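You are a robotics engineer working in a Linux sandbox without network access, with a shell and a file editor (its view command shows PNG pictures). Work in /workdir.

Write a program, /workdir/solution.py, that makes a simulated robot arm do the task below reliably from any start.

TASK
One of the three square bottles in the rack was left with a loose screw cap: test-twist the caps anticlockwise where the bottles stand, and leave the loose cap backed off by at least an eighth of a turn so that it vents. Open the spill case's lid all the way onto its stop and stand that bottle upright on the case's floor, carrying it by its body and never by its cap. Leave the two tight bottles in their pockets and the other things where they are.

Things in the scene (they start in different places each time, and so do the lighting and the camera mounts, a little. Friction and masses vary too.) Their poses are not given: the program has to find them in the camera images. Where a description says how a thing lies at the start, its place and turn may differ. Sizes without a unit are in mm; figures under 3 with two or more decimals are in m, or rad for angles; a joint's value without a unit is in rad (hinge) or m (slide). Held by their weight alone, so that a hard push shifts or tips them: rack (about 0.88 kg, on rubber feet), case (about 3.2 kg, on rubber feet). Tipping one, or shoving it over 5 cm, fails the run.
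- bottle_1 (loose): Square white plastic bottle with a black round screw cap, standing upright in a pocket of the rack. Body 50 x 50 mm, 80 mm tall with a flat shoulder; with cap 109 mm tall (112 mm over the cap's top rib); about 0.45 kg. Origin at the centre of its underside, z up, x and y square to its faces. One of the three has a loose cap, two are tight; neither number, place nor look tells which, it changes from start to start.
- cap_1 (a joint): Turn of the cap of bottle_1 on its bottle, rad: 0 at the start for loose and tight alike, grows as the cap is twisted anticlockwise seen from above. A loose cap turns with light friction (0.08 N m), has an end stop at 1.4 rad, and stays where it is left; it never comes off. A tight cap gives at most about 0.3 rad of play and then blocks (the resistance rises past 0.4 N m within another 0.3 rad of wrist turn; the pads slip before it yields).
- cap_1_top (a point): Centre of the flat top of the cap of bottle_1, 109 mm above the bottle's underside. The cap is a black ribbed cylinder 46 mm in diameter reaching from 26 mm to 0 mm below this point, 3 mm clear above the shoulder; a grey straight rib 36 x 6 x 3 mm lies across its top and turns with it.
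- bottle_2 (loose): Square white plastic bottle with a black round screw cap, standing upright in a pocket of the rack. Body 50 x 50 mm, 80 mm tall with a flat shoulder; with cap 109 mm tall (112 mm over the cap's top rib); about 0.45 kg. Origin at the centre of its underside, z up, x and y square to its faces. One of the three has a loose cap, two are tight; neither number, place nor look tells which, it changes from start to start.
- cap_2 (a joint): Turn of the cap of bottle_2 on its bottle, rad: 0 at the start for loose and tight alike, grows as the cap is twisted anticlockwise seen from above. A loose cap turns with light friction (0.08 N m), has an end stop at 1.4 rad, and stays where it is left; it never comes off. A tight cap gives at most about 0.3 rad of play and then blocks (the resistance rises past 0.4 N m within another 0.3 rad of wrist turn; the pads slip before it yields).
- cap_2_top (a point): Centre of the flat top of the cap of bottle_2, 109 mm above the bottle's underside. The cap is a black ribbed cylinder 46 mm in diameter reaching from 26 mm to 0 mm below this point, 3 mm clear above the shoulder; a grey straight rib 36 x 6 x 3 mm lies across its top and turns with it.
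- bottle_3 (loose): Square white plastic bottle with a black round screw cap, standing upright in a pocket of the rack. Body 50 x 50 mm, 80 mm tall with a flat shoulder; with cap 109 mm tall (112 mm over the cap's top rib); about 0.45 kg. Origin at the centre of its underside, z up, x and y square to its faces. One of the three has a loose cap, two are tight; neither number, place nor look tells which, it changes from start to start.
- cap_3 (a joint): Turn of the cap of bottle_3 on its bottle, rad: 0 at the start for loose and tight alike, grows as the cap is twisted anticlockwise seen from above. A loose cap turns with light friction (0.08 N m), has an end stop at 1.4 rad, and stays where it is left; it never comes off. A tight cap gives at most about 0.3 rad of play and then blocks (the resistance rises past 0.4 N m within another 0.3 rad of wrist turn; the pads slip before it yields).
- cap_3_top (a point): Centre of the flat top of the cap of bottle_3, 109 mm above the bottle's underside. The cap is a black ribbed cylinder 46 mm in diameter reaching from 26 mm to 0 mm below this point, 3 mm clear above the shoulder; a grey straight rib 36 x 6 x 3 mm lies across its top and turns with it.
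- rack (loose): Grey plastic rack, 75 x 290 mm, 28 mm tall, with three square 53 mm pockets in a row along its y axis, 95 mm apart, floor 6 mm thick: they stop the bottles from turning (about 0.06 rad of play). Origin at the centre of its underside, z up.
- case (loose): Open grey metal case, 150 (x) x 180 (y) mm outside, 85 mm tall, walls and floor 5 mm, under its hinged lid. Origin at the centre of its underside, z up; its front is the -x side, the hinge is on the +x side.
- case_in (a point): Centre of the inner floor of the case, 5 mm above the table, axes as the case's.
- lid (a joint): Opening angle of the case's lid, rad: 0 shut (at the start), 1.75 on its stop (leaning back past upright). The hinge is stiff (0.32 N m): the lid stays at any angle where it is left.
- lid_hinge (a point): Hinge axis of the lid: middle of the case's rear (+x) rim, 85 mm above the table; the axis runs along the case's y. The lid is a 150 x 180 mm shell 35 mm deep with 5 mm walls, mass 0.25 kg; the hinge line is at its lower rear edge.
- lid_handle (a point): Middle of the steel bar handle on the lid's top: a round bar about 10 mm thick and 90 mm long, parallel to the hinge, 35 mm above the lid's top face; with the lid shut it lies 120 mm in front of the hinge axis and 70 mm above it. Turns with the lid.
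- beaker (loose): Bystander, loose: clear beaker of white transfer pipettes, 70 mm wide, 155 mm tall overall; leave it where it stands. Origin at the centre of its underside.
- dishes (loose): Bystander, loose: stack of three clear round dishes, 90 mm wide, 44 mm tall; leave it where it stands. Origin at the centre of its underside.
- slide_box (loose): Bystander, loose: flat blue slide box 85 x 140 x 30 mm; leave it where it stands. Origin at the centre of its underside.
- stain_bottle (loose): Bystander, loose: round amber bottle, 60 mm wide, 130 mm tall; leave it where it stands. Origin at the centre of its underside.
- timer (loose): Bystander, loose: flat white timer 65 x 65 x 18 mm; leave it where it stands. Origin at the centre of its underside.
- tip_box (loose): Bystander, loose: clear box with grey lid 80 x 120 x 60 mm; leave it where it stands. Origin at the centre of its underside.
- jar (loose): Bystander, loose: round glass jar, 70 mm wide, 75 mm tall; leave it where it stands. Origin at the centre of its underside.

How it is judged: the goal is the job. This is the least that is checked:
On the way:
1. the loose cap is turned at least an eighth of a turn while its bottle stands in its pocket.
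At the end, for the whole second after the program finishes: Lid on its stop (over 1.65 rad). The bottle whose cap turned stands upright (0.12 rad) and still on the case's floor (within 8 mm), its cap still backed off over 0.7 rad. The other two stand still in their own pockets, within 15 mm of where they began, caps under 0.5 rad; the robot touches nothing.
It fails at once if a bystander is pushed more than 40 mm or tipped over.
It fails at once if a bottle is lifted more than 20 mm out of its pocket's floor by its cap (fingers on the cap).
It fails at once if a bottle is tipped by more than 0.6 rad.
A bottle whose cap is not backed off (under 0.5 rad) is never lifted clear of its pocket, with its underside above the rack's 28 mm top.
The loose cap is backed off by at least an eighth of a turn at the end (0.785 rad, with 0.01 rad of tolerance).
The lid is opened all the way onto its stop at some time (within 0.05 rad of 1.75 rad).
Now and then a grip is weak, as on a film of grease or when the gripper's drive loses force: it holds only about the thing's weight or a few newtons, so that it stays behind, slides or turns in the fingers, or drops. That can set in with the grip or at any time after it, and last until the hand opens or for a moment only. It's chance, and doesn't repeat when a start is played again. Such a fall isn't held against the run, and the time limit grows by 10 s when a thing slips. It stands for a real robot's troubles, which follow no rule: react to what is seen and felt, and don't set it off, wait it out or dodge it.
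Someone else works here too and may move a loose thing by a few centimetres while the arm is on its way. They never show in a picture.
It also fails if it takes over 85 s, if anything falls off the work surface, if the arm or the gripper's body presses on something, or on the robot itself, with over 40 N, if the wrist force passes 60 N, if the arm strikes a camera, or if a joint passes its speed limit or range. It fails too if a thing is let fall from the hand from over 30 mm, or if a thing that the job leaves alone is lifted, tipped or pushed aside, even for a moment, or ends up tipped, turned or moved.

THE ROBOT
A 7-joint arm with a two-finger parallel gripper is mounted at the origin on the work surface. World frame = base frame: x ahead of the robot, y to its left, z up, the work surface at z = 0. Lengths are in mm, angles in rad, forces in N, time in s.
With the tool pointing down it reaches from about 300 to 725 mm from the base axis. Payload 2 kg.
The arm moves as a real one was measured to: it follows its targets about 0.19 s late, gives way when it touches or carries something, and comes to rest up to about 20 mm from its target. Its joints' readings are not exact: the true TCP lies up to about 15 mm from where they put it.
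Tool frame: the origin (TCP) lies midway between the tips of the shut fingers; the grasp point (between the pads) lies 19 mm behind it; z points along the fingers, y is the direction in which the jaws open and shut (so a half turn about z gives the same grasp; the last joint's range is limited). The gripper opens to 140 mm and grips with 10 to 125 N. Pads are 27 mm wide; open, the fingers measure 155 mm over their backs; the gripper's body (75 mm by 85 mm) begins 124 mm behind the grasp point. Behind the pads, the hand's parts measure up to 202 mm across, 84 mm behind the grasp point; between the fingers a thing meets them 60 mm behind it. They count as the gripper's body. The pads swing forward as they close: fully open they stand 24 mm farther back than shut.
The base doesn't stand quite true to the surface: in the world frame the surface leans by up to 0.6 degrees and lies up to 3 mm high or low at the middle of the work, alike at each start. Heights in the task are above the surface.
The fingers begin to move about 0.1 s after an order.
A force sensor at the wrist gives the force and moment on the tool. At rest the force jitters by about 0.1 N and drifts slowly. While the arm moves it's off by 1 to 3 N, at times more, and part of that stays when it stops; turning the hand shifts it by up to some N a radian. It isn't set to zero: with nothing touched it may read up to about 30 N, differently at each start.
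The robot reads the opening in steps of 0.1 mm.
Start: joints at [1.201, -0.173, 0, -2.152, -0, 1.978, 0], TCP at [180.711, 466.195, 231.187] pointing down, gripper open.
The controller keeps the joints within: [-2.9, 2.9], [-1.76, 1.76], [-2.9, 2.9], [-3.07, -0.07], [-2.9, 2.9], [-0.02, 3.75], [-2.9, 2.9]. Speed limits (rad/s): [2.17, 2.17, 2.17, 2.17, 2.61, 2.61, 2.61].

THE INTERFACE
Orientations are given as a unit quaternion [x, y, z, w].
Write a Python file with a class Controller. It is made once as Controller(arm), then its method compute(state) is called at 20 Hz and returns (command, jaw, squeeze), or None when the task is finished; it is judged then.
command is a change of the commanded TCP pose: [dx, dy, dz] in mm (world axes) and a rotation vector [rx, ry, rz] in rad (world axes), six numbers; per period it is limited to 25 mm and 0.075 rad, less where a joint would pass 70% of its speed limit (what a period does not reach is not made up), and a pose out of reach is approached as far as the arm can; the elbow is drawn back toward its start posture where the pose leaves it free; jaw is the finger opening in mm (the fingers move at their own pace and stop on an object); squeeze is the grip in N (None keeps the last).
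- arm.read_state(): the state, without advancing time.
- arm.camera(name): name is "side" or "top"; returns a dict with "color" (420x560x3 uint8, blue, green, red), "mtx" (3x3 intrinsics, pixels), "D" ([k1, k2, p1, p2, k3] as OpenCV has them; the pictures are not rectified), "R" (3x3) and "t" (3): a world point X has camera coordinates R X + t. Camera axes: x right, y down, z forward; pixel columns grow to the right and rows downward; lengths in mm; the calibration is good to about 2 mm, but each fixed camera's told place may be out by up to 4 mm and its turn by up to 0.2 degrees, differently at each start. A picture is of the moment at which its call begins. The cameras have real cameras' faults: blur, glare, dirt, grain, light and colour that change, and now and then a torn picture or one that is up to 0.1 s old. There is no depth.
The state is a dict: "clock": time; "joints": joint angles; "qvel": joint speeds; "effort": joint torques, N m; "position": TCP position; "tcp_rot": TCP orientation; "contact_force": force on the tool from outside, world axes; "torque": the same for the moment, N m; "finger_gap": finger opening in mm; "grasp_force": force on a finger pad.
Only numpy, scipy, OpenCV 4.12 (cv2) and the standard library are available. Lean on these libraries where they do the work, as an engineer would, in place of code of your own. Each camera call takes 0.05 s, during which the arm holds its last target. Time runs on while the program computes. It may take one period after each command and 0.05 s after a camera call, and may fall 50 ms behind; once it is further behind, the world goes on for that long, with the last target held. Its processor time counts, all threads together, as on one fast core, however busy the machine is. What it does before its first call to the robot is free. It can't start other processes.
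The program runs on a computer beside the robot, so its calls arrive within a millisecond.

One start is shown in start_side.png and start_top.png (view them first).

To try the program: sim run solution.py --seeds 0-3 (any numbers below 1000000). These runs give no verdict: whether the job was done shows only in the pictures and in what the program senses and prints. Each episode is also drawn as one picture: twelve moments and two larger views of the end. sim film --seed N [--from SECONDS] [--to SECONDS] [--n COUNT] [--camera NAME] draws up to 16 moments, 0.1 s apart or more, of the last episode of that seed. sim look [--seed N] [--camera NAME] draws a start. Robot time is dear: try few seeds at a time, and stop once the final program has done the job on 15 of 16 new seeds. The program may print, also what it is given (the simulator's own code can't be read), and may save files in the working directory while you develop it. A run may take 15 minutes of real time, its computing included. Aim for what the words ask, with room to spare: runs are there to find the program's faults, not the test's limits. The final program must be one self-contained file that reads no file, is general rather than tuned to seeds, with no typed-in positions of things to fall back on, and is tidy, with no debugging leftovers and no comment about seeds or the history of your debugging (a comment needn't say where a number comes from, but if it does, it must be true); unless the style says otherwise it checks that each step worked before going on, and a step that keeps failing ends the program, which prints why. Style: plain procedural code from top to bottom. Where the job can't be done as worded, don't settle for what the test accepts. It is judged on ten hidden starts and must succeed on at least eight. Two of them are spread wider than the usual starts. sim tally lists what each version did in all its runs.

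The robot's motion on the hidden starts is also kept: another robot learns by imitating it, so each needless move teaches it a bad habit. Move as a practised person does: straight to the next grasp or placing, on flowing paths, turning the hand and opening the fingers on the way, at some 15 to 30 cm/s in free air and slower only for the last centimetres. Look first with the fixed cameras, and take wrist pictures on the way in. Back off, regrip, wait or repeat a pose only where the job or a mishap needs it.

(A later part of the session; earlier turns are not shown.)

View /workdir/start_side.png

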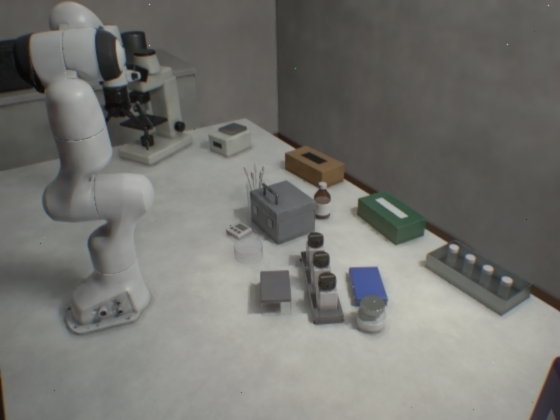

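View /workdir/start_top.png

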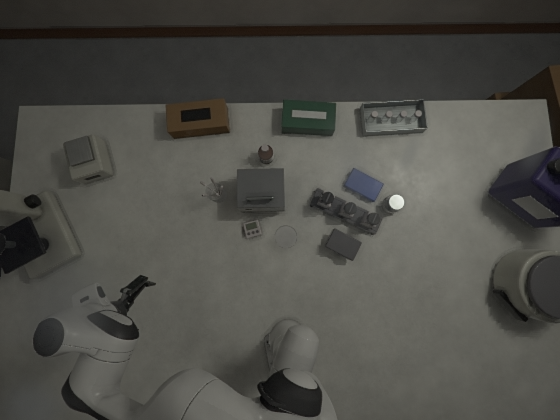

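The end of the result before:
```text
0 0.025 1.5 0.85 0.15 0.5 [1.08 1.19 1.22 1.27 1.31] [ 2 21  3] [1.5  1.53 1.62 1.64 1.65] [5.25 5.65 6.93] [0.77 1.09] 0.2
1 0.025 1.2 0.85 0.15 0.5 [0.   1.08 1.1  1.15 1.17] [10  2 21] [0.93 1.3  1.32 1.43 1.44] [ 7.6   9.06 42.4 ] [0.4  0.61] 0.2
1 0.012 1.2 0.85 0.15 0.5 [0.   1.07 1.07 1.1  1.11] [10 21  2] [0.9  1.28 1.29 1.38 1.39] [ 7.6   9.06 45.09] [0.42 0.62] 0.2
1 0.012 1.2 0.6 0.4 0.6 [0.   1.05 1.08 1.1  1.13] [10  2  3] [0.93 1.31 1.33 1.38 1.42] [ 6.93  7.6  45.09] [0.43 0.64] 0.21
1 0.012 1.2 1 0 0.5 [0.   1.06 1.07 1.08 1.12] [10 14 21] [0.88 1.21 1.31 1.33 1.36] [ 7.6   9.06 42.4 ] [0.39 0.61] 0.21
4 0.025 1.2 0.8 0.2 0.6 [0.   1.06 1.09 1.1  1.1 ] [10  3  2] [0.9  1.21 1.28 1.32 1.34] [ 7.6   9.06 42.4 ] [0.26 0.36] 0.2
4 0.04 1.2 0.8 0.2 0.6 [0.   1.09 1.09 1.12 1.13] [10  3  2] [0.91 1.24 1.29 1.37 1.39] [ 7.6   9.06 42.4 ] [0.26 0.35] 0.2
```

```bash
cd /workdir; python3 - <<'E'
s=open('solution.py').read()
s=s.replace('''    return (0.6 * step @ brighter.astype(np.float32) + 0.4 * np.abs(step).sum(1)) / len(points)
''','''    signed, unsigned = np.float32([0.85 * brighter, np.where(brighter, 0.15, 0.5)])
    return (step @ signed + np.abs(step) @ unsigned) / (np.abs(signed) + unsigned).sum()
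''')
s=s.replace('''    return [CASE_BODY, moved(LID, turn_y(lid_angle), HINGE)]''','''    return [CASE_BODY, moved(LID, turn_y(lid_angle), HINGE)] if lid_angle else [SHUT_CASE]''')
s=s.replace('CASE_BODY = box','SHUT_CASE = box(0, 0, 150, 180, 0, 120, GREY)\nCASE_BODY = box')
s=s.replace('case_shape(a)[1:]','[moved(LID, turn_y(a), HINGE)]')
a,b=s.index('def find('),s.index('def follow_thing')
s=s[:a]+'''def find(name, shape, views, cell, turns):
    """Search the whole work area for a thing, cell by cell, with both cameras."""
    guesses = []
    for x in np.arange(310 + cell / 2, REACH, cell):
        for y in np.arange(-440 + cell / 2, 440, cell):
            for turn in turns:
                pose = np.array([x, y, turn])
                guesses.append(search(sights_of(shape, pose, views), pose, grid(cell / 2 - 5, 10),
                                      np.arange(-3, 4) * 0.16, coarse=True))
    guesses.sort(key=lambda guess: -guess[0])
    score, pose = max((search(sights_of(shape, pose, views), pose, grid(12, 3), np.arange(-3, 4) * 0.03)
                       for _, pose in guesses[:6]), key=lambda fit: fit[0])
    if score < 0.45:
        raise StepFailed(f"the {name} is not to be seen")
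    return pose


def survey(robot):
    """Find the case and the rack. The rack, seen by both cameras, also shows how far they disagree."""
    views = top, side = [make_view([robot.arm.camera(name) for _ in range(2)]) for name in ("top", "side")]
    guess = find("rack", rack_shape(POCKETS), views, 220, (-0.56, 0.56))
    from_top, from_side = (refine(sights_of(rack_shape(POCKETS), guess, [view]), guess, 21)[1] for view in views)
    offset = np.r_[from_side[:2] - from_top[:2], 0.0]
    top.eye = top.eye + offset
    things = []
    for shape, pose in ((case_shape(0), find("case", case_shape(0), views, 110, (0.0,))),
                        (rack_shape(POCKETS), from_side)):
        _, pose = refine(sights_of(shape, pose, views), pose, 3)
        score, pose = search(sights_of(shape, pose, [side]), pose, grid(5, 0.5), [0.0])
        things.append(SimpleNamespace(shape=shape, pose=pose, score=score, offset=offset, votes=0.0,
                                      sight=unit(to_world(pose, CAP_TOP * UP) - side.eye)))
    return things


'''+s[b:]
a,b=s.index('def edges_at('),s.index('def make_view')
s=s[:a]+'''def sights_of(solids, pose, views, others=()):
    """Each view, with the edges that it has of a thing at the given pose."""
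    return [(view, visible_edges(solids, turn_z(-pose[2]) @ (view.eye - [*pose[:2], 0.0]), others)) for view in views]


'''+s[b:]
s=s.replace('def refine(view, edges, pose, reach)','def refine(sights, pose, reach)').replace('search([(view, edges)],','search(sights,').replace('edges = edges_at(thing.shape, thing.pose, view)','sights = sights_of(thing.shape, thing.pose, [view])').replace('refine(view, edges, guess, 9)','refine(sights, guess, 9)')
a,b=s.index('    top, side = (make_view'),s.index('    yield from open_lid')
s=s[:a]+'    case, rack = survey(robot)\n'+s[b:]
open('solution.py','w').write(s)
E
bash dev/run.sh 19; python3 dev/show.py 19 0 40 2
```

```text
seed 19: ran (33.55 s, 0.2 s of it while the program computed)
  {'wrist_N': 19.96, 'joint_speed': 0.4}
    7.7 s: lid at 1.75 rad
    13.6 s: cap turned 0.2768278892971927
    17.6 s: cap turned 0.24993627103663218
    23.2 s: cap turned 1.4514509577843993
seed 19 drawn, picture: /workdir/pics/film_28_19.png
1 run
0.00 pull_li/reach_d [180.5 465.7 228.4] 1.20 e [ 0.4 -0.5 -0.1  0.0 -0.0  0.1] F [-2.5 -6.2  6.4] T [-4.7  6.5  3.7] 140 140.0 0.0
0.50 pull_li/reach_d [180.5 465.7 228.4] 1.20 e [ 3.5 -4.2 -0.5  0.0 -0.0  0.6] F [-2.4 -5.9  6.3] T [-4.5  5.0  3.9] 44 140.0 0.0
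0.60 pull_li/reach_d [180.5 465.7 228.4] 1.20 e [  9.7 -11.6  -1.5   0.0  -0.0   1.5] F [-2.5 -5.8  6.1] T [-1.3  7.4  5.2] 44 130.1 0.0
0.70 pull_li/reach_d [181.3 464.8 227.9] 1.20 e [ 18.0 -21.6  -2.4   0.1  -0.1   3.2] F [-2.1 -5.9  5.7] T [ 2.0 11.6  4.0] 44 105.2 0.0
0.80 pull_li/reach_d [184.8 461.5 225.9] 1.20 e [ 26.3 -32.3  -2.3   0.5  -0.4   4.7] F [-3.9 -4.6  6.5] T [ 5.4 15.2  2.5] 44 80.1 0.0
0.90 pull_li/reach_d [192.5 453.7 222.9] 1.21 e [ 32.8 -41.3  -1.5   1.0  -0.9   5.8] F [-3.2 -3.3  5.1] T [10.4 15.4  2.5] 44 55.1 0.0
1.00 pull_li/reach_d [205.4 440.7 220.3] 1.23 e [ 36.0 -47.5  -1.4   1.4  -1.3   6.6] F [-1.2 -4.3  6.3] T [ 9.7 11.2  2.2] 44 44.0 0.0
1.10 pull_li/reach_d [222.9 422.8 218.8] 1.25 e [ 36.2 -50.7  -2.5   1.5  -1.3   7.1] F [-2.2 -4.8  6.4] T [7.6 6.8 2.3] 44 44.0 0.0
1.20 pull_li/reach_d [242.6 401.0 218.1] 1.28 e [ 35.3 -51.3  -4.8   1.2  -1.0   7.4] F [-2.2 -8.0  4.4] T [4.7 2.2 2.1] 44 44.0 0.0
1.30 pull_li/reach_d [262.4 376.6 217.6] 1.31 e [ 34.9 -49.9  -7.3   0.8  -0.7   7.5] F [-0.8 -5.4  6.1] T [-1.1  0.8  2.1] 44 44.0 0.0
1.40 pull_li/reach_d [281.0 350.9 216.6] 1.34 e [ 35.8 -47.5  -9.3   0.2  -0.4   7.4] F [-2.0 -6.9  3.5] T [-6.7  0.4  3.2] 44 44.0 0.0
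1.50 pull_li/reach_d [298.1 325.5 214.6] 1.37 e [ 37.7 -44.9 -10.3  -0.4  -0.2   7.1] F [-1.8 -5.4  5.6] T [-10.4   1.1   1.7] 44 44.0 0.0
1.60 pull_li/reach_d [314.1 301.4 211.5] 1.41 e [ 39.9 -42.5  -9.9  -0.8  -0.0   6.7] F [-4.0 -6.3  6.4] T [-14.2   2.5   1.0] 44 44.0 0.0
1.70 pull_li/reach_d [329.7 279.2 207.4] 1.44 e [ 41.2 -40.2  -8.5  -1.2   0.0   6.1] F [-1.0 -6.8  6.2] T [-15.4   3.3   2.7] 44 44.0 0.0
1.85 pull_li/reach_d [352.4 249.6 201.5] 1.48 e [ 41.8 -37.0  -5.6  -1.5   0.1   5.0] F [-1.8 -7.6  5.3] T [-24.8 -11.2   1.5] 44 44.0 0.0
2.00 pull_li/reach_d [371.8 225.5 198.1] 1.52 e [ 44.0 -34.2  -3.8  -2.0   0.3   3.8] F [-1.6 -4.2  7.8] T [-19.5  -5.9   1.3] 44 44.0 0.0
2.15 pull_li/reach_d [391.1 202.9 193.8] 1.55 e [ 36.1 -23.9  -1.5  -2.4   0.4   2.3] F [-2.4 -4.5  5.4] T [-20.2  -0.0   1.4] 44 44.0 0.0
2.30 pull_li/reach_d [410.8 183.9 191.5] 1.57 e [19.4 -8.9 -7.5 -2.0  0.5  0.8] F [-1.4 -6.7  6.4] T [-26.1  -6.5  -0.5] 44 44.0 0.0
2.45 pull_li/reach_d [425.5 173.5 188.5] 1.58 e [  4.9   1.2 -18.8  -0.7   0.8  -0.4] F [-2.5 -7.1  5.2] T [-19.7  -7.2   0.0] 44 44.0 0.0
2.60 pull_li/reach_d [432.9 171.0 179.5] 1.59 e [ -2.1   3.3 -25.5   0.6   1.0  -0.8] F [-2.1 -6.6  5.3] T [-10.3  -1.9  -1.2] 44 44.0 0.0
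2.75 pull_li/reach_d [437.6 170.8 166.5] 1.59 e [ -6.8   3.1 -25.4   1.8   0.9  -0.9] F [-1.2 -4.6  5.8] T [-3.0 -1.8 -1.5] 44 44.0 0.0
2.90 pull_li/reach_d [439.8 172.1 151.6] 1.59 e [ -9.0   1.8 -15.7   2.2   0.5  -0.7] F [-2.6 -5.2  5.5] T [-1.7 -3.3 -2.1] 44 44.0 0.0
3.00 pull_li/reach_d [438.8 172.3 142.0] 1.59 e [-8.1  1.6 -6.2  2.2  0.1 -0.6] F [-2.9 -6.1  6.0] T [-4.0 -2.5 -1.1] 44 44.0 0.0
3.10 pull_li/reach_d [436.8 172.7 135.0] 1.58 e [-6.0  1.2  0.8  2.0 -0.3 -0.4] F [-1.8 -6.0  6.5] T [-5.5 -1.9 -0.1] 44 44.0 0.0
3.20 reach_d/settle [434.4 173.0 131.5] 1.58 e [-3.7  0.9  4.3  1.5 -0.6 -0.1] F [-3.1 -5.3  6.1] T [-7.2  2.7  0.5] 44 44.0 0.0
3.30 reach_d/settle [433.4 173.3 130.0] 1.58 e [-2.6  0.6  5.8  1.1 -0.7  0.0] F [-3.0 -5.1  5.3] T [-8.8  0.3 -0.3] 44 44.0 0.0
3.40 reach_d/settle [433.0 173.5 129.7] 1.58 e [-2.2  0.4  6.1  0.7 -0.7  0.2] F [-2.6 -5.8  5.7] T [-8.8 -1.9 -0.6] 44 44.0 0.0
3.50 reach_d/settle [432.5 173.8 130.7] 1.58 e [-1.8  0.1  5.1  0.4 -0.6  0.2] F [-2.4 -6.3  6.8] T [-10.7  -0.5  -0.8] 44 44.0 0.0
3.60 reach_d/settle [432.2 174.3 132.7] 1.58 e [-1.4 -0.4  3.1 -0.0 -0.3  0.2] F [-1.8 -5.6  6.5] T [-11.6   0.6   0.2] 44 44.0 0.0
3.70 pull_li/close_o [431.9 174.8 135.1] 1.58 e [-1.1 -0.9  0.7 -0.4  0.1  0.1] F [-2.9 -5.2  6.0] T [-11.1   0.4  -1.5] 42 44.0 0.0
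3.80 pull_li/close_o [431.6 175.1 137.1] 1.58 e [-0.8 -1.2 -1.3 -0.6  0.4  0.1] F [-2.7 -4.9  6.1] T [-11.2   2.2  -1.4] 38 44.0 0.0
3.90 pull_li/close_o [431.1 175.2 138.2] 1.58 e [-0.3 -1.4 -2.5 -0.8  0.6  0.0] F [-2.7 -5.6  6.1] T [-12.5   3.7  -0.3] 34 40.0 0.0
4.00 pull_li/close_o [430.7 175.3 138.6] 1.58 e [ 0.1 -1.4 -2.8 -0.9  0.6  0.0] F [-3.2 -5.3  5.9] T [-12.1   2.8  -1.0] 30 36.1 0.0
4.10 pull_li/close_o [430.3 175.2 138.5] 1.58 e [ 0.5 -1.3 -2.7 -0.9  0.6 -0.0] F [-2.8 -5.8  5.9] T [-13.2   1.7  -0.3] 26 32.1 0.0
4.20 pull_li/close_o [430.1 175.2 138.5] 1.58 e [ 0.7 -1.3 -2.7 -0.9  0.6 -0.0] F [-3.1 -5.4  6.1] T [-12.8   2.3  -1.6] 22 28.0 0.0
4.30 pull_li/close_o [429.9 175.2 138.6] 1.58 e [ 0.9 -1.3 -2.8 -1.0  0.6 -0.0] F [-3.0 -5.5  6.2] T [-13.8   2.4  -1.5] 18 24.1 0.0
4.40 pull_li/close_o [429.8 175.3 138.7] 1.58 e [ 1.0 -1.4 -2.9 -1.0  0.6 -0.0] F [-3.0 -5.6  6.2] T [-13.4   2.0  -0.5] 14 20.0 0.0
4.50 pull_li/close_o [429.7 175.3 138.8] 1.58 e [ 1.0 -1.4 -3.0 -1.0  0.6 -0.0] F [-2.8 -5.3  6.1] T [-13.7   2.0  -0.9] 10 16.0 0.0
4.60 pull_li/close_o [430.4 175.3 139.0] 1.58 e [ 0.4 -1.4 -3.3 -1.1  0.8 -0.0] F [-1.9 -5.0  6.1] T [ -5.1 -28.7  -3.3] 6 12.1 0.4
4.70 close_o/wait [430.4 175.3 139.1] 1.58 e [ 0.4 -1.4 -3.3 -1.2  0.7  0.4] F [-1.2 -5.2  4.4] T [  4.0 -44.7 -35.7] 0 10.2 19.6
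4.80 close_o/wait [430.4 175.3 139.1] 1.57 e [ 0.4 -1.4 -3.3 -1.4  0.7  0.7] F [-1.3 -5.0  4.6] T [  1.7 -44.3 -34.1] 0 10.2 19.2
4.90 close_o/wait [430.4 175.3 139.1] 1.57 e [ 0.4 -1.4 -3.3 -1.4  0.7  0.8] F [-1.3 -5.1  4.5] T [ -0.5 -47.2 -33.9] 0 10.2 19.2
5.00 open_li/pull_li [430.4 175.3 139.2] 1.57 e [ 2.5 -1.4 -1.0 -1.4  0.8  0.9] F [-1.1 -5.3  4.3] T [ -0.9 -50.2 -33.1] 0 10.1 19.2
5.10 open_li/pull_li [430.4 175.3 139.2] 1.57 e [ 7.2 -1.4  4.7 -1.4  0.8  1.0] F [-0.8 -4.7  2.5] T [  7.5 -61.9 -31.5] 0 10.1 19.2
5.20 open_li/pull_li [430.4 175.3 139.3] 1.57 e [15.1 -1.3 13.2 -1.4  0.8  1.1] F [-0.2 -4.1  0.3] T [ 24.2 -75.9 -31.6] 0 10.1 19.2
5.30 open_li/pull_li [430.9 175.4 139.8] 1.57 e [25.4 -1.3 23.3 -1.6  0.8  1.1] F [-3.1 -4.7  1.2] T [  5.4  14.8 -30.1] 0 10.1 19.3
5.40 open_li/pull_li [432.7 175.4 142.6] 1.57 e [35.4 -1.1 30.4 -1.9  0.8  1.1] F [-4.1 -5.0  0.1] T [ -4.5  73.2 -29.6] 0 10.1 19.5
5.50 open_li/pull_li [437.4 175.3 150.1] 1.57 e [43.4 -0.9 31.5 -2.1  0.7  1.1] F [-5.9 -4.9  0.2] T [-12.1 104.7 -31.5] 0 10.1 19.5
5.60 open_li/pull_li [445.5 175.1 160.9] 1.57 e [48.9 -0.6 28.0 -2.3  0.6  1.2] F [-7.2 -4.7  1.7] T [-17.2 133.3 -31.2] 0 10.1 19.4
5.70 open_li/pull_li [455.8 175.0 172.3] 1.57 e [52.6 -0.3 22.5 -2.5  0.6  1.3] F [-6.0 -4.7  3.9] T [-21.7 154.9 -29.0] 0 10.1 19.4
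5.80 open_li/pull_li [467.3 174.9 182.5] 1.57 e [55.5 -0.1 16.9 -2.7  0.6  1.3] F [-9.6 -5.2  5.9] T [-29.5 180.6 -28.3] 0 10.1 19.5
5.90 open_li/pull_li [479.5 174.8 191.2] 1.57 e [58.0  0.1 11.7 -2.7  0.5  1.4] F [-10.3  -3.6   7.8] T [-36.8 204.4 -28.8] 0 10.0 19.5
6.00 open_li/pull_li [492.7 174.7 198.7] 1.57 e [59.7  0.4  6.0 -2.7  0.5  1.4] F [-9.4 -5.4  7.1] T [-43.5 207.9 -27.2] 0 10.0 19.5
6.10 open_li/pull_li [507.3 174.7 205.0] 1.57 e [60.3  0.6 -0.5 -2.7  0.7  1.4] F [-8.4 -6.8  7.0] T [-45.5 202.4 -26.6] 0 10.0 19.5
6.20 open_li/pull_li [522.9 174.7 209.8] 1.57 e [59.8  0.7 -6.8 -2.8  1.0  1.4] F [-8.6 -6.6  9.5] T [-47.3 193.0 -27.0] 0 10.0 19.5
6.30 open_li/pull_li [539.3 174.7 212.7] 1.57 e [ 58.1   0.9 -13.0  -2.7   1.4   1.5] F [-8.3 -6.5  9.3] T [-45.7 174.3 -27.9] 0 10.0 19.4
6.40 open_li/pull_li [556.2 174.7 213.7] 1.57 e [ 55.5   1.0 -18.5  -2.7   1.9   1.5] F [-6.5 -7.4 11.2] T [-44.4 155.0 -28.3] 0 10.0 19.4
6.50 open_li/pull_li [573.2 174.8 212.6] 1.57 e [ 49.6   1.1 -21.9  -2.6   2.4   1.6] F [-4.8 -4.8 11.2] T [-43.1 130.6 -30.0] 0 10.0 19.5
6.60 open_li/pull_li [589.8 174.8 209.5] 1.56 e [ 40.5   1.1 -22.1  -2.5   2.8   1.6] F [-5.4 -4.9 11.8] T [-39.8 102.4 -30.9] 0 10.0 19.4
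6.70 open_li/pull_li [604.7 174.9 204.7] 1.56 e [ 30.7   1.1 -19.7  -2.3   3.1   1.6] F [-3.2 -5.1  9.9] T [-35.4  76.6 -33.1] 0 9.8 19.4
6.80 open_li/pull_li [616.5 174.9 199.5] 1.56 e [ 22.5   1.1 -16.0  -2.1   3.3   1.6] F [-3.3 -6.0 10.7] T [-35.3  61.2 -33.2] 0 9.8 19.4
6.90 open_li/pull_li [624.9 174.9 195.0] 1.56 e [ 16.6   1.1 -12.6  -1.8   3.3   1.6] F [-3.5 -5.1  9.2] T [-34.4  52.8 -32.8] 0 9.8 19.4
7.00 open_li/pull_li [630.2 174.9 191.7] 1.56 e [ 13.5   1.1 -10.2  -1.7   3.2   1.6] F [-3.0 -6.3  9.3] T [-43.5  69.9 -32.8] 0 9.8 19.4
7.10 open_li/pull_li [633.2 174.9 189.5] 1.56 e [12.5  1.1 -9.2 -1.6  3.0  1.6] F [-4.2 -5.6  9.4] T [-45.9  62.5 -34.1] 0 9.8 19.4
7.20 open_li/pull_li [635.1 174.9 188.2] 1.56 e [12.7  1.1 -9.1 -1.6  2.8  1.6] F [-4.7 -5.5  8.9] T [-48.8  77.3 -33.4] 0 9.8 19.4
7.30 open_li/pull_li [636.6 174.9 187.1] 1.56 e [13.1  1.1 -9.4 -1.6  2.6  1.6] F [-4.5 -6.5  8.3] T [-53.7  81.5 -31.9] 0 9.8 19.4
7.40 open_li/pull_li [638.1 174.9 185.9] 1.56 e [13.5  1.2 -9.6 -1.6  2.5  1.7] F [-4.5 -6.7  9.0] T [-53.9  81.0 -31.5] 0 9.8 19.4
7.50 open_li/pull_li [639.8 175.0 184.6] 1.56 e [13.7  1.2 -9.8 -1.7  2.4  1.7] F [-4.6 -6.7  9.3] T [-58.4  81.5 -32.3] 0 9.8 19.4
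7.60 pull_li/let_go [640.5 174.9 184.1] 1.56 e [ 0.1  0.0 -0.1 -0.0 -0.3  0.0] F [-5.5 -6.8  9.7] T [-64.6 120.0 -29.6] 22 9.8 19.4
7.70 wait [641.0 175.0 184.2] 1.56 e [-0.4 -0.0  1.0 -0.1 -0.3 -0.0] F [-2.9 -5.9  6.1] T [-17.7   3.3   0.2] 22 19.6 0.0
7.85 wait [641.8 175.2 184.3] 1.56 e [-1.2 -0.3  9.8 -0.3 -0.1 -0.1] F [-2.8 -6.2  5.9] T [-16.8   5.2   0.9] 22 22.0 0.0
7.95 wait [641.8 175.6 184.5] 1.56 e [-1.2 -0.6 25.4 -0.4 -0.1 -0.1] F [-3.2 -6.2  5.7] T [-18.2   7.1  -2.2] 22 22.0 0.0
8.05 wait [642.3 176.3 187.3] 1.57 e [-1.7 -1.4 41.5 -0.7  0.3 -0.2] F [-3.1 -6.2  4.7] T [-19.7   8.3  -0.2] 22 22.0 0.0
8.15 wait [644.0 177.8 196.6] 1.57 e [-3.4 -3.0 49.7 -1.1  1.2 -0.5] F [-2.2 -6.0  5.1] T [-18.4   4.0  -1.3] 22 22.0 0.0
8.25 wait [643.5 178.7 213.8] 1.57 e [-3.4 -6.2 44.5 -1.5  1.5 -2.4] F [-2.8 -5.4  5.1] T [-17.7   5.2  -1.5] 22 22.0 0.0
8.35 wait [641.8 178.9 236.0] 1.57 e [ -2.6 -10.6  26.0  -1.8   1.4  -6.0] F [-3.3 -5.0  6.7] T [-15.4   7.7  -1.6] 22 22.0 0.0
8.45 wait [639.9 177.1 257.4] 1.57 e [ -1.8 -15.1   4.6  -2.0   1.4 -11.0] F [-1.7 -4.7  8.3] T [-14.3   9.4   1.3] 22 22.0 0.0
8.55 wait [638.3 173.1 271.4] 1.54 e [ -1.8 -19.3  -9.4  -2.2   1.3 -15.5] F [-2.6 -5.4  8.6] T [-16.0   9.7   2.7] 22 22.0 0.0
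8.65 wait [637.2 167.4 275.8] 1.50 e [ -2.7 -23.6 -13.8  -2.1   0.9 -19.0] F [-3.1 -4.8  7.7] T [-15.1  10.7   1.2] 22 22.0 0.0
8.75 wait [636.6 159.5 274.5] 1.43 e [ -4.5 -27.2 -12.5  -1.7   0.4 -21.8] F [-3.4 -6.6  6.8] T [-13.6  11.0   2.0] 22 22.0 0.0
8.85 wait [636.6 149.3 271.4] 1.35 e [ -7.0 -29.8  -9.4  -1.0   0.0 -24.0] F [-2.4 -5.3  6.0] T [-11.4   8.0   2.0] 22 22.0 0.0
8.95 wait [635.4 136.8 266.0] 1.25 e [ -8.6 -31.3  -4.0  -0.2  -0.7 -25.7] F [-3.4 -6.3  5.2] T [-9.8  7.7  3.7] 22 22.0 0.0
9.05 wait [633.0 122.4 259.9] 1.14 e [ -9.1 -31.8   2.1   0.5  -1.8 -26.9] F [-3.8 -6.6  5.1] T [-8.3  4.5  4.9] 22 22.0 0.0
9.15 wait [630.2 107.0 255.4] 1.02 e [ -9.4 -31.8   6.6   0.9  -2.3 -27.8] F [-3.4 -5.7  4.8] T [-6.1  5.5  5.8] 22 22.0 0.0
9.25 wait [627.7  91.3 254.1] 0.90 e [-10.0 -31.8   7.9   0.9  -2.1 -28.4] F [-4.9 -6.1  5.0] T [-6.5  6.5  6.4] 22 22.0 0.0
9.35 wait [624.6  75.3 255.9] 0.77 e [ -9.9 -31.5   6.1   0.7  -1.3 -28.7] F [-2.2 -4.5  5.6] T [-7.3  9.5  6.2] 22 22.0 0.0
9.45 wait [620.4  59.5 259.7] 0.64 e [ -8.8 -31.1   2.3   0.2  -0.3 -28.5] F [ 0.1 -4.6  6.2] T [-6.8 12.9  8.6] 22 22.0 0.0
9.55 vent_lo/reach_d [615.3  44.1 263.9] 0.51 e [ -6.7 -30.5  -1.9  -0.2   0.5 -27.8] F [-1.7 -6.5  5.8] T [-7.7 18.3  9.0] 22 22.0 0.0
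9.70 vent_lo/reach_d [607.5  22.4 267.8] 0.33 e [ -1.5 -30.3  -5.9  -0.7   1.3 -25.9] F [-0.9 -5.5  7.6] T [-14.0  24.0   5.1] 22 22.0 0.0
9.85 vent_lo/reach_d [602.0   5.4 267.6] 0.18 e [  5.2 -34.5  -5.8  -1.0   1.5 -25.5] F [-2.7 -6.4  7.9] T [-5.6 25.4  7.9] 22 22.0 0.0
10.00 vent_lo/reach_d [599.9 -11.5 265.1] 0.03 e [  5.6 -32.5  -3.4  -0.9   1.3 -22.5] F [-2.3 -5.9  4.1] T [ 0.4 20.3  8.0] 22 22.0 0.0
10.15 vent_lo/reach_d [598.5 -31.3 264.1] -0.11 e [  4.5 -22.2  -2.2  -0.7   1.3 -16.4] F [-4.6 -7.4  5.7] T [-0.0 24.0  7.1] 22 22.0 0.0
10.30 vent_lo/reach_d [597.2 -49.8 263.0] -0.23 e [  4.7  -8.7 -11.0  -0.6   1.2  -8.8] F [-2.9 -9.0  6.4] T [-5.9 20.8  7.9] 22 22.0 0.0
10.45 vent_lo/reach_d [596.6 -60.0 259.8] -0.31 e [  4.2   0.7 -34.4  -0.4   0.8  -2.1] F [-2.1 -8.3  7.4] T [-1.6 21.2  8.5] 22 22.0 0.0
10.60 vent_lo/reach_d [600.4 -63.5 247.1] -0.34 e [  0.6   4.0 -55.9   0.0   0.9   1.3] F [-3.0 -7.3  7.1] T [ 5.1 13.5  9.4] 72 22.0 0.0
10.75 vent_lo/reach_d [603.8 -64.2 217.8] -0.35 e [ -2.2   4.3 -58.2   0.7   0.6   2.0] F [-0.8 -6.4  5.4] T [ 7.1 11.4  9.9] 72 44.3 0.0
10.90 vent_lo/reach_d [604.6 -63.8 179.1] -0.35 e [ -3.0   4.0 -41.6   1.4  -0.2   1.7] F [-1.7 -6.3  5.0] T [13.3 10.2 10.3] 72 71.9 0.0
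11.05 vent_lo/reach_d [603.0 -63.8 144.4] -0.34 e [ -1.4   3.9 -19.9   1.9  -1.0   1.5] F [-1.6 -7.3  4.7] T [14.1 11.9 10.9] 72 72.0 0.0
11.20 vent_lo/reach_d [601.1 -63.9 122.9] -0.34 e [  0.5   4.0 -12.0   2.2  -1.3   1.4] F [-1.6 -7.1  5.9] T [15.3 14.2 10.3] 72 72.0 0.0
11.35 vent_lo/reach_d [600.6 -63.3 113.2] -0.35 e [  1.0   3.4 -14.1   1.9  -0.8   1.5] F [-1.7 -6.7  5.6] T [14.8 13.4  9.3] 72 72.0 0.0
11.45 vent_lo/reach_d [600.4 -62.5 108.7] -0.35 e [  1.2   2.6 -14.1   1.5  -0.3   1.8] F [-2.0 -7.8  6.5] T [11.9 16.7 10.4] 72 72.0 0.0
11.55 vent_lo/reach_d [600.4 -61.2 103.5] -0.35 e [ 1.2  1.3 -9.8  1.0  0.0  2.0] F [-1.6 -7.7  6.1] T [11.5 18.3  9.7] 72 72.0 0.0
11.65 reach_d/settle [600.2 -60.0  98.5] -0.35 e [ 1.4  0.1 -4.8  0.5  0.1  1.7] F [-1.4 -6.9  5.8] T [10.6 19.2 10.1] 72 72.0 0.0
11.75 reach_d/settle [600.1 -59.4  95.3] -0.34 e [ 1.5 -0.5 -1.6  0.1  0.1  1.1] F [-1.4 -7.4  5.7] T [11.3 19.1  9.9] 72 72.0 0.0
11.85 reach_d/settle [600.4 -59.2  93.7] -0.34 e [ 1.2 -0.6  0.0 -0.2  0.1  0.6] F [-1.3 -7.8  5.9] T [10.6 18.2 10.7] 72 72.0 0.0
11.95 vent_lo/close_o [600.5 -59.3  93.1] -0.33 e [ 1.1 -0.6  0.6 -0.4  0.1  0.1] F [-2.0 -7.8  6.2] T [ 8.3 17.5 10.2] 68 72.0 0.0
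12.05 vent_lo/close_o [600.6 -59.1  93.0] -0.33 e [ 1.0 -0.8  0.8 -0.5  0.2 -0.1] F [-1.7 -7.2  6.1] T [ 8.8 17.7 10.2] 64 70.1 0.0
12.15 vent_lo/close_o [600.7 -58.7  92.9] -0.33 e [ 0.9 -1.2  0.9 -0.6  0.2 -0.2] F [-1.6 -7.1  6.2] T [ 8.7 17.3  9.8] 60 66.0 0.0
12.25 vent_lo/close_o [600.8 -58.3  92.8] -0.33 e [ 0.8 -1.6  1.0 -0.8  0.2 -0.3] F [-1.4 -7.9  6.3] T [-2.2 20.7 11.6] 56 62.1 0.2
12.35 vent_lo/close_o [600.8 -58.9  92.7] -0.33 e [ 0.8 -1.0  1.0 -0.9  0.2 -0.2] F [-1.6 -7.6  6.6] T [-7.5 26.0  9.6] 52 58.1 0.2
12.45 vent_lo/close_o [600.7 -60.8  92.7] -0.33 e [ 0.9  0.9  1.0 -0.9  0.3  0.0] F [-2.2 -8.5  6.7] T [-17.3  41.4   7.9] 48 54.1 0.4
< truncated lines 120-194 >
...7 -7.3  5.9] T [-6.3 28.0  9.5] 56 62.1 0.3
20.65 vent_lo/close_o [ 533.5 -241.8   91.6] -0.33 e [-4.9  5.3 -0.4  1.0  1.4  0.2] F [-2.0 -7.5  6.2] T [ 2.5 17.6  9.8] 52 58.1 0.0
20.75 vent_lo/close_o [ 533.6 -242.3   92.2] -0.33 e [-5.0  5.8 -0.9  1.0  1.5  0.2] F [-1.1 -8.0  6.3] T [ 5.7 13.0  7.8] 48 54.0 0.0
20.85 vent_lo/close_o [ 533.6 -242.8   92.6] -0.33 e [-5.1  6.2 -1.3  1.0  1.6  0.3] F [-2.0 -7.8  6.5] T [-0.9 22.0  9.9] 44 50.1 0.1
20.95 close_o/wait [ 533.3 -244.1   93.1] -0.34 e [-4.8  7.5 -1.8  1.0  1.6  0.6] F [-2.9 -7.6  6.0] T [12.3 51.5 10.7] 34 46.2 6.7
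21.05 close_o/wait [ 533.5 -243.8   93.3] -0.34 e [-5.0  7.3 -2.0  1.0  1.7  0.5] F [-2.9 -9.3  5.6] T [-58.0  68.7   9.3] 34 45.2 25.1
21.15 close_o/wait [ 533.4 -243.9   93.3] -0.34 e [-4.9  7.3 -2.0  0.9  1.7  0.6] F [-3.1 -8.9  5.9] T [-42.5  73.9  10.1] 34 45.2 25.1
21.25 vent_lo/twist [ 533.4 -243.9   93.3] -0.34 e [-4.9  7.4 -2.0  0.9  1.7  1.6] F [-3.2 -8.3  5.9] T [-35.4  73.7  10.7] 34 45.2 25.2
21.35 vent_lo/twist [ 533.4 -243.9   93.2] -0.34 e [-4.9  7.4 -2.0  0.9  1.7  6.6] F [-3.3 -8.5  6.3] T [-37.9  77.8  10.6] 34 45.2 25.2
21.45 vent_lo/twist [ 533.5 -243.8   93.2] -0.34 e [-4.9  7.2 -2.0  0.9  1.7 15.1] F [-3.7 -9.8  7.0] T [-73.4  97.0   8.9] 34 45.2 25.3
21.55 vent_lo/twist [ 533.4 -243.8   93.2] -0.31 e [-4.9  7.3 -2.0  0.8  1.8 22.0] F [-3.5 -9.7  6.5] T [-77.2  65.7   0.6] 34 45.2 25.4
21.65 vent_lo/twist [ 533.5 -243.5   93.2] -0.26 e [-5.0  7.0 -1.9  0.7  1.8 25.1] F [-2.2 -9.9  7.5] T [-85.6  77.2   0.9] 34 45.2 25.7
21.75 vent_lo/twist [ 533.7 -243.2   93.2] -0.18 e [-5.2  6.7 -1.9  0.5  1.9 26.3] F [ -3.4 -10.2   7.5] T [-90.9  78.7   0.8] 34 45.2 25.9
21.85 vent_lo/twist [ 533.8 -243.0   93.2] -0.09 e [-5.3  6.5 -1.9  0.4  1.9 26.9] F [ -2.7 -10.1   7.3] T [-95.6  76.6  -0.7] 34 45.2 26.0
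21.95 vent_lo/twist [ 534.0 -242.7   93.2] -0.01 e [-5.5  6.2 -1.9  0.3  2.0 27.2] F [ -3.4 -10.2   8.4] T [-79.8  98.0  -0.5] 34 45.2 26.2
22.05 vent_lo/twist [ 534.0 -242.2   93.2] 0.08 e [-5.5  5.7 -1.9  0.1  2.0 27.3] F [-4.5 -9.3  9.3] T [-74.5 107.3  -1.7] 34 45.2 26.3
22.15 vent_lo/twist [ 533.9 -241.7   93.2] 0.17 e [-5.4  5.2 -2.0  0.0  1.9 27.4] F [-3.2 -9.1  8.3] T [-72.6 107.3  -0.2] 34 45.2 26.3
22.25 vent_lo/twist [ 533.7 -241.2   93.2] 0.26 e [-5.2  4.7 -2.0 -0.0  1.9 27.4] F [-4.0 -7.0  7.8] T [-68.9 106.5  -0.7] 34 45.2 26.3
22.35 vent_lo/twist [ 533.5 -240.7   93.2] 0.35 e [-5.0  4.1 -1.9 -0.1  1.8 27.4] F [-4.3 -8.3  7.7] T [-65.9 107.7  -0.7] 34 45.2 26.2
22.45 vent_lo/twist [ 533.3 -240.2   93.2] 0.44 e [-4.7  3.7 -1.9 -0.2  1.7 27.4] F [-4.0 -8.5  8.9] T [-61.3 108.2  -0.7] 34 45.2 26.0
22.55 vent_lo/twist [ 533.0 -239.7   93.2] 0.53 e [-4.4  3.2 -1.9 -0.3  1.6 27.4] F [-4.0 -7.0  8.9] T [-57.0 109.9   0.1] 34 45.2 25.7
22.65 vent_lo/twist [ 532.6 -239.3   93.2] 0.62 e [-4.1  2.8 -1.9 -0.4  1.5 27.4] F [-4.6 -7.2  8.9] T [-54.6 111.6  -0.1] 34 45.2 25.4
22.75 vent_lo/twist [ 532.2 -238.9   93.2] 0.71 e [-3.7  2.3 -1.9 -0.5  1.4 27.4] F [-2.9 -6.9  8.0] T [-51.7 115.4   1.0] 34 45.2 25.2
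22.85 vent_lo/twist [ 531.8 -238.5   93.2] 0.80 e [-3.3  2.0 -1.9 -0.5  1.2 27.4] F [-3.7 -6.9 10.3] T [-48.6 118.7  -0.2] 34 45.2 25.1
22.95 vent_lo/twist [ 531.3 -238.2   93.2] 0.89 e [-2.8  1.7 -1.9 -0.5  1.1 27.4] F [-3.8 -7.3  9.9] T [-47.3 123.2  -1.2] 34 45.2 25.0
23.05 vent_lo/twist [ 530.8 -237.9   93.2] 0.98 e [-2.3  1.4 -1.9 -0.6  0.9 27.4] F [-4.5 -7.5  9.2] T [-46.6 128.2  -2.5] 34 45.2 25.0
23.15 vent_lo/twist [ 530.3 -237.7   93.2] 1.07 e [-1.8  1.1 -1.9 -0.6  0.7 27.4] F [-4.2 -5.7 10.1] T [-46.7 132.9  -3.2] 34 45.2 25.0
23.25 vent_lo/let_go [ 528.8 -238.1   93.2] 1.16 e [-0.3  1.5 -1.9 -0.5  0.4 -7.0] F [-4.1 -6.5  8.1] T [-10.2 104.3 -74.2] 72 45.0 24.7
23.35 vent_lo/let_go [ 529.3 -236.7   93.3] 1.20 e [ -0.8   0.2  -2.0  -0.6   0.4 -11.6] F [-2.6 -5.5  6.2] T [-9.7 24.2 13.9] 72 54.9 0.0
23.45 move_bo/wait [ 529.7 -236.0   93.4] 1.18 e [-1.2 -0.5 -4.3 -0.7  0.4 -8.6] F [-1.4 -6.9  6.3] T [-18.6  10.6   7.3] 72 71.9 0.0
23.55 move_bo/wait [ 529.7 -236.0   93.4] 1.12 e [ -1.2  -0.5 -10.6  -0.7   0.4  -1.7] F [-2.4 -7.1  5.2] T [-16.7  14.1   3.2] 72 72.0 0.0
23.65 move_bo/wait [ 529.7 -236.0   93.3] 1.09 e [ -1.2  -0.6 -19.5  -0.7   0.4   3.3] F [-1.9 -6.4  5.8] T [-16.0  10.5   2.5] 72 72.0 0.0
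23.75 move_bo/wait [ 529.1 -235.6   91.5] 1.09 e [ -0.6  -0.9 -27.8  -0.8   0.1   6.3] F [-1.7 -6.0  7.8] T [-11.5  12.0   6.8] 72 72.0 0.0
23.85 move_bo/wait [ 528.7 -235.2   85.7] 1.09 e [ -0.2  -1.3 -31.0  -1.0  -0.1   8.4] F [-2.3 -6.6  6.8] T [-14.6  11.9   5.1] 72 72.0 0.0
23.95 move_bo/wait [ 529.0 -234.8   75.2] 1.09 e [ -0.5  -1.7 -26.7  -0.9  -0.2   9.5] F [-2.1 -7.5  7.9] T [-14.9  10.9   4.2] 72 72.0 0.0
24.05 move_bo/wait [ 528.9 -234.5   61.7] 1.11 e [ -0.3  -2.0 -15.5  -0.7  -0.4   8.2] F [-2.3 -5.5  6.0] T [-12.8   9.0   4.5] 72 72.0 0.0
24.15 move_bo/settle [ 528.4 -234.4   48.8] 1.14 e [ 0.1 -2.1 -2.5 -0.5 -0.6  5.5] F [-1.1 -6.7  4.2] T [-12.5   9.6   4.3] 72 72.0 0.0
24.25 move_bo/settle [ 528.0 -234.7   39.8] 1.16 e [ 0.5 -1.8  6.5 -0.3 -0.8  3.0] F [-1.9 -6.1  5.0] T [-14.8   9.4   4.4] 72 72.0 0.0
24.35 move_bo/settle [ 528.4 -235.1   36.3] 1.18 e [ 0.1 -1.5  9.9 -0.2 -0.7  1.0] F [-2.1 -6.3  4.3] T [-12.1   8.7   5.0] 72 72.0 0.0
24.45 move_bo/settle [ 529.5 -235.5   36.5] 1.20 e [-0.9 -1.0  9.7 -0.1 -0.4 -0.5] F [-2.1 -5.9  5.9] T [-12.6   7.2   4.4] 72 72.0 0.0
24.55 move_bo/settle [ 530.1 -235.8   37.1] 1.20 e [-1.6 -0.7  9.2  0.0 -0.2 -1.4] F [-2.1 -5.6  5.5] T [-11.9   8.8   4.4] 72 72.0 0.0
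24.65 move_bo/settle [ 530.9 -236.3   38.8] 1.21 e [-2.4 -0.2  7.4  0.2  0.0 -1.7] F [-2.0 -5.5  5.3] T [-10.1  10.2   4.8] 72 72.0 0.0
24.75 move_bo/settle [ 532.1 -237.5   41.9] 1.21 e [-3.5  0.9  4.4  0.4  0.5 -1.6] F [-2.3 -6.4  5.9] T [-9.9  9.8  4.3] 72 72.0 0.0
24.85 move_bo/close_o [ 533.2 -239.1   45.3] 1.21 e [-4.7  2.5  0.9  0.7  1.0 -1.5] F [-2.6 -6.1  6.3] T [-11.4   9.8   4.1] 68 72.0 0.0
24.95 move_bo/close_o [ 534.1 -240.6   48.2] 1.20 e [-5.5  4.1 -1.9  1.0  1.4 -1.4] F [-2.5 -5.9  6.7] T [-12.5  11.6   3.8] 64 70.1 0.0
25.05 move_bo/close_o [ 534.4 -241.5   49.6] 1.20 e [-5.9  5.0 -3.4  1.1  1.6 -1.3] F [-2.8 -5.6  6.6] T [-12.0  12.4   4.0] 60 66.0 0.0
25.15 move_bo/close_o [ 534.3 -241.8   49.8] 1.20 e [-5.8  5.3 -3.5  1.1  1.6 -1.2] F [-3.5 -5.1  7.2] T [12.8 42.8  2.4] 56 62.1 0.5
25.25 move_bo/close_o [ 532.7 -241.2   49.7] 1.20 e [-4.1  4.6 -3.5  1.0  1.3 -1.2] F [-3.1 -4.9  6.3] T [10.6 46.8  1.3] 52 58.1 0.5
25.35 move_bo/close_o [ 530.9 -240.4   49.9] 1.20 e [-2.4  3.9 -3.7  0.9  0.9 -1.2] F [-4.0 -5.1  6.0] T [18.7 51.9  1.0] 48 54.1 0.8
25.45 close_o/wait [ 529.2 -239.6   50.1] 1.20 e [-0.7  3.1 -3.9  0.8  0.5 -1.3] F [-4.1 -5.5  4.5] T [-10.8  49.9   0.6] 38 50.2 4.8
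25.55 close_o/wait [ 529.0 -239.7   50.4] 1.20 e [-0.5  3.1 -4.2  0.8  0.5 -1.3] F [-4.1 -5.1  7.7] T [11.0 40.9 -3.6] 38 48.7 60.0
25.65 close_o/wait [ 529.0 -239.7   50.4] 1.20 e [-0.5  3.1 -4.2  0.9  0.5 -1.3] F [-3.7 -5.0  7.5] T [20.4 40.2 -4.8] 38 48.7 59.9
25.75 move_bo/wait [ 528.9 -239.7   50.3] 1.20 e [-0.3  3.2 -3.4  0.9  0.5 -1.3] F [-3.0 -5.9  6.0] T [ 6.6 34.9 -1.9] 38 49.5 21.5
25.85 move_bo/wait [ 528.7 -239.7   50.3] 1.20 e [-0.2  3.2  2.1  0.9  0.5 -1.3] F [-3.2 -5.5  5.9] T [ 9.1 33.2 -1.9] 38 49.6 13.3
25.95 move_bo/wait [ 528.7 -239.7   50.2] 1.20 e [-0.2  3.2 12.5  0.9  0.4 -1.3] F [-3.5 -5.3  6.2] T [ 9.0 36.3 -2.2] 38 49.8 13.2
26.05 move_bo/wait [ 528.8 -239.8   50.5] 1.20 e [-0.3  3.3 26.7  1.0  0.5 -1.3] F [-3.4 -5.0  4.8] T [ 5.7 48.0 -2.1] 38 49.6 13.0
26.15 move_bo/wait [ 528.6 -239.9   53.4] 1.20 e [-0.1  3.4 41.3  1.0  0.5 -1.3] F [-2.1 -5.6 -0.3] T [-13.3  -2.4  -0.6] 38 48.4 64.1
26.25 move_bo/wait [ 528.6 -239.9   60.6] 1.20 e [-0.1  3.4 53.1  1.1  0.4 -1.3] F [-2.0 -6.6 -1.1] T [-26.8 -22.0  -0.3] 38 48.4 64.0
26.35 move_bo/wait [ 528.6 -240.0   73.9] 1.20 e [-0.1  3.5 58.9  0.9 -0.0 -1.2] F [-3.1 -6.8 -1.0] T [-28.0  -7.9   3.2] 38 48.4 64.0
26.45 move_bo/reach_d [ 528.2 -239.4   94.3] 1.20 e [ 0.3  2.9 55.9  0.5 -0.6 -0.8] F [-1.5 -6.8 -0.4] T [-15.0   8.2   3.8] 38 48.4 64.0
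26.55 move_bo/reach_d [ 528.7 -238.6  119.3] 1.20 e [-0.2  2.1 45.4  0.2 -0.6 -0.5] F [-1.2 -6.9  2.8] T [-15.3   5.1   3.5] 38 48.4 64.0
26.65 move_bo/reach_d [ 529.4 -237.6  143.4] 1.19 e [-1.2  3.4 31.7  0.2 -0.1 -0.1] F [-1.7 -6.9  2.8] T [-15.5   4.2   4.1] 38 48.4 64.0
26.75 move_bo/reach_d [ 529.2 -236.4  162.6] 1.19 e [-2.1  9.0 17.6  0.2  0.3  0.7] F [-1.3 -5.1  3.9] T [-17.2   6.7   3.7] 38 48.4 64.0
26.85 move_bo/reach_d [ 528.4 -234.3  175.6] 1.19 e [-2.8 18.0  4.8  0.1  0.5  1.7] F [-2.3 -5.3  3.0] T [-22.5  10.9   3.8] 38 48.4 64.0
26.95 move_bo/reach_d [ 527.3 -229.9  182.4] 1.20 e [-4.0 28.8 -2.6  0.1  0.4  2.6] F [-2.5 -5.9  2.6] T [-25.7  18.1   4.4] 38 48.4 64.0
27.05 move_bo/reach_d [ 527.7 -222.3  184.6] 1.21 e [-7.2 40.2 -5.6 -0.2  0.1  3.2] F [-2.4 -7.3  2.3] T [-32.5  12.3   3.3] 38 48.4 64.0
27.15 move_bo/reach_d [ 528.2 -210.0  183.0] 1.23 e [-11.0  50.4  -5.1  -0.5  -0.3   3.7] F [-2.9 -7.1  2.2] T [-42.2   1.0   4.3] 38 48.4 64.0
27.25 move_bo/reach_d [ 526.1 -191.4  179.5] 1.24 e [-12.7  57.0  -2.6  -0.9  -1.2   4.4] F [-1.3 -9.0  1.9] T [-42.9  -4.6   3.5] 38 48.4 64.0
27.35 move_bo/reach_d [ 521.8 -166.8  176.3] 1.26 e [-12.4  59.9  -0.6  -1.3  -2.3   5.0] F [-3.6 -4.5  1.6] T [-39.3  -8.3   2.2] 38 48.4 64.0
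27.45 move_bo/reach_d [ 516.4 -138.0  174.7] 1.29 e [-11.4  60.3  -0.2  -1.4  -3.0   5.5] F [-1.8 -5.0  2.0] T [-32.1  -4.2   2.4] 38 48.4 64.0
27.55 move_bo/reach_d [ 511.4 -107.3  174.5] 1.31 e [-10.9  59.8  -1.3  -1.1  -2.8   5.9] F [-0.8 -7.0  1.6] T [-22.9  -6.8   2.8] 38 48.4 64.0
27.65 move_bo/reach_d [506.0 -76.0 175.2] 1.34 e [-10.0  59.1  -3.3  -0.6  -2.0   6.1] F [-2.4 -7.0  0.8] T [-15.7  -6.4   2.1] 38 48.4 64.1
27.75 move_bo/reach_d [499.8 -45.3 175.7] 1.37 e [-8.2 58.7 -5.1  0.0 -1.1  6.2] F [-1.7 -6.7  0.7] T [-10.9  -0.9   1.6] 38 48.4 64.1
27.85 move_bo/reach_d [492.9 -16.1 175.5] 1.39 e [-5.7 58.8 -6.1  0.5 -0.2  6.2] F [-3.3 -5.4  2.5] T [-8.2  3.4  0.4] 38 48.4 64.1
27.95 move_bo/reach_d [486.1  11.5 174.3] 1.42 e [-2.9 58.8 -6.1  0.9  0.2  6.1] F [-0.9 -5.9  3.5] T [-6.8  9.5  0.9] 38 48.4 64.1
28.05 move_bo/reach_d [480.5  37.6 172.2] 1.45 e [-1.1 58.1 -5.1  1.2  0.5  5.8] F [-2.8 -6.8  3.0] T [-6.9 12.1  1.0] 38 48.4 64.1
28.20 move_bo/reach_d [474.8  74.4 168.8] 1.49 e [-0.3 54.0 -3.0  1.2  0.7  5.0] F [-4.3 -4.3 -0.7] T [16.9  3.4  0.2] 38 48.4 64.1
28.35 move_bo/reach_d [470.2 104.8 167.8] 1.52 e [ 0.5 48.4 -3.1  1.2  1.1  4.2] F [-1.9 -6.8  1.7] T [4.6 2.9 1.3] 38 48.4 64.1
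28.50 move_bo/reach_d [465.2 132.4 166.2] 1.55 e [ 1.9 35.2 -5.4  1.2  1.5  2.9] F [-3.9 -4.6  1.8] T [6.2 7.4 0.1] 38 48.4 64.1
28.65 move_bo/reach_d [461.1 154.7 163.2] 1.57 e [  2.4  13.1 -19.6   1.1   1.4   1.3] F [-2.5 -5.2  1.6] T [12.2 10.8 -0.4] 38 48.4 64.1
28.80 move_bo/reach_d [461.0 167.6 156.4] 1.58 e [  0.6  -2.8 -32.2   0.5   1.2   0.0] F [-3.0 -5.9  1.6] T [ 8.3  6.6 -0.6] 38 48.4 64.1
28.95 move_bo/reach_d [463.7 171.0 141.6] 1.58 e [ -1.5  -6.6 -35.5  -0.4   0.6  -0.1] F [-1.8 -5.8  2.1] T [-6.4 -7.5  0.1] 38 48.4 64.1
29.10 move_bo/reach_d [465.3 170.7 121.1] 1.58 e [ -3.2  -6.2 -35.2  -1.3  -0.3   0.6] F [-1.4 -6.4  1.6] T [-16.2 -12.5  -1.6] 38 48.4 64.1
29.25 move_bo/reach_d [465.4 169.7  98.9] 1.57 e [ -3.4  -5.2 -32.4  -1.9  -0.9   0.8] F [-3.4 -5.3  1.0] T [-20.1 -16.4  -1.2] 38 48.4 64.1
29.40 move_bo/reach_d [464.0 167.6  76.8] 1.58 e [ -2.6  -2.8 -26.1  -1.5  -0.9   0.4] F [-4.0 -6.4  1.2] T [-22.2 -14.3  -0.3] 38 48.4 64.1
29.55 move_bo/reach_d [461.8 166.1  57.3] 1.58 e [ -0.5  -1.3 -16.3  -0.9  -0.8   0.1] F [-3.7 -6.2  1.0] T [-19.0 -10.4  -1.5] 38 48.4 64.1
29.65 move_bo/reach_d [461.0 166.3  49.4] 1.58 e [  0.2  -1.5 -10.7  -0.6  -0.6   0.1] F [-1.4 -5.1  4.1] T [  5.8 -58.2  -2.4] 38 48.4 64.3
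29.75 move_bo [463.6 167.2  49.3] 1.58 e [-0.7 -0.1 -2.4  0.2  0.3 -0.0] F [-4.5 -6.3 10.6] T [-16.0  66.9  -0.1] 38 48.4 65.0
29.85 move_bo [464.2 167.5  49.3] 1.58 e [-1.3 -0.5 -4.8  0.4  0.6  0.0] F [-4.0 -6.3  8.4] T [-26.2  44.2  -0.4] 38 48.4 64.7
29.95 move_bo [464.3 167.6  49.3] 1.58 e [-1.4 -0.5 -7.2  0.4  0.7 -0.0] F [-4.3 -6.3  9.0] T [-15.6  52.7  -0.7] 38 48.4 64.8
30.05 move_bo [464.7 167.6  49.3] 1.58 e [-1.8 -0.5 -9.6  0.4  0.8 -0.0] F [-3.9 -5.9  7.0] T [-5.3 39.7 -0.0] 38 48.4 64.6
30.15 move_bo [465.0 167.6  49.3] 1.58 e [ -2.1  -0.6 -12.0   0.4   0.9  -0.0] F [-3.9 -6.3  8.7] T [-7.0 53.8  0.9] 38 48.4 64.7
30.25 move_bo [465.3 167.7  49.2] 1.58 e [ -2.4  -0.6 -14.3   0.4   1.0  -0.0] F [-4.6 -6.2 10.7] T [-9.1 79.2  1.3] 38 48.4 65.0
30.35 move_bo [465.5 167.7  49.2] 1.58 e [ -2.6  -0.6 -16.7   0.4   1.1  -0.0] F [-4.9 -6.2 12.3] T [ -9.9 101.0   2.5] 38 48.4 65.2
30.45 move_bo [465.6 167.7  49.2] 1.58 e [ -2.7  -0.6 -19.1   0.4   1.1  -0.1] F [-5.6 -6.4 14.1] T [ -9.5 124.1   0.5] 38 48.5 65.3
30.55 move_bo [465.7 167.7  49.1] 1.58 e [ -2.8  -0.7 -21.4   0.4   1.2  -0.1] F [-6.0 -6.7 16.0] T [-13.5 147.0   2.3] 38 48.5 65.5
30.65 move_bo [465.8 167.8  49.1] 1.58 e [ -2.9  -0.7 -23.8   0.4   1.2  -0.0] F [-6.4 -6.7 17.9] T [-15.5 169.8   2.4] 38 48.5 65.7
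30.75 move_bo [465.9 167.8  49.1] 1.58 e [ -3.0  -0.7 -26.2   0.5   1.3  -0.0] F [-6.7 -6.8 19.5] T [-18.3 189.0   3.5] 38 48.5 65.9
30.85 move_bo [466.1 167.9  49.1] 1.58 e [ -3.2  -0.8 -28.6   0.5   1.3   0.0] F [-6.7 -7.2 21.4] T [-20.4 207.5   2.9] 38 48.5 66.0
30.95 move_bo/let_go [466.3 168.0  49.1] 1.58 e [0.0 0.0 0.0 0.0 0.0 0.0] F [-7.5 -7.2 23.0] T [-21.7 224.6   2.9] 70 48.5 66.2
31.05 move_bo/let_go [466.6 168.1  49.1] 1.58 e [-0.2 -0.1 -0.1 -0.0  0.1  0.0] F [-6.7 -6.9 21.1] T [-20.6 206.5   2.9] 70 48.5 66.2
31.15 move_bo/wait [467.7 168.4  48.9] 1.58 e [-1.4 -0.5  1.3 -0.0  0.5  0.0] F [-2.5 -5.3  6.4] T [-11.1   3.3  -0.8] 70 68.9 0.0
31.25 move_bo/wait [468.5 168.9  49.2] 1.58 e [-2.2 -1.0  9.9 -0.1  0.7 -0.0] F [-2.7 -5.9  6.2] T [-9.6  3.6 -0.3] 70 70.0 0.0
31.35 move_bo/wait [468.6 169.1  49.3] 1.58 e [-2.3 -1.1 25.7 -0.0  0.8 -0.0] F [-3.0 -5.7  5.2] T [-11.5   7.5   0.4] 70 70.0 0.0
31.45 move_bo/wait [470.7 169.5  52.2] 1.58 e [-4.4 -1.5 43.2 -0.1  1.4 -0.0] F [-2.9 -6.0  4.0] T [-10.7   5.9  -0.7] 70 70.0 0.0
31.55 move_bo/wait [473.1 169.2  61.4] 1.58 e [-6.7 -1.3 55.0  0.0  1.8  0.0] F [-2.6 -4.7  4.0] T [-10.4   6.6  -0.9] 70 70.0 0.0
31.65 move_bo/wait [474.3 167.8  78.7] 1.58 e [-8.0  0.2 55.6  0.6  1.7  0.1] F [-2.0 -5.7  5.5] T [-8.2  5.2 -0.5] 70 70.0 0.0
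31.75 move_bo/wait [475.0 166.0 102.7] 1.58 e [-8.6  2.0 43.1  1.3  1.6  0.3] F [-2.2 -6.5  5.8] T [-8.1  3.3 -0.7] 70 70.0 0.0
31.85 move_bo/wait [474.2 165.2 128.8] 1.57 e [-7.9  2.8 20.3  1.6  1.6  0.8] F [-2.8 -4.8  5.2] T [-7.5  3.2 -1.2] 70 70.0 0.0
31.95 move_bo/wait [472.0 165.6 150.5] 1.57 e [-5.7  2.4 -1.4  1.3  1.8  1.3] F [-2.6 -5.5  7.8] T [-8.5  5.7 -0.5] 70 70.0 0.0
32.05 move_bo/wait [468.7 166.5 162.3] 1.56 e [ -2.3   1.5 -13.2   0.9   1.8   1.7] F [-3.7 -5.2  7.0] T [-9.2 11.9 -0.1] 70 70.0 0.0
```

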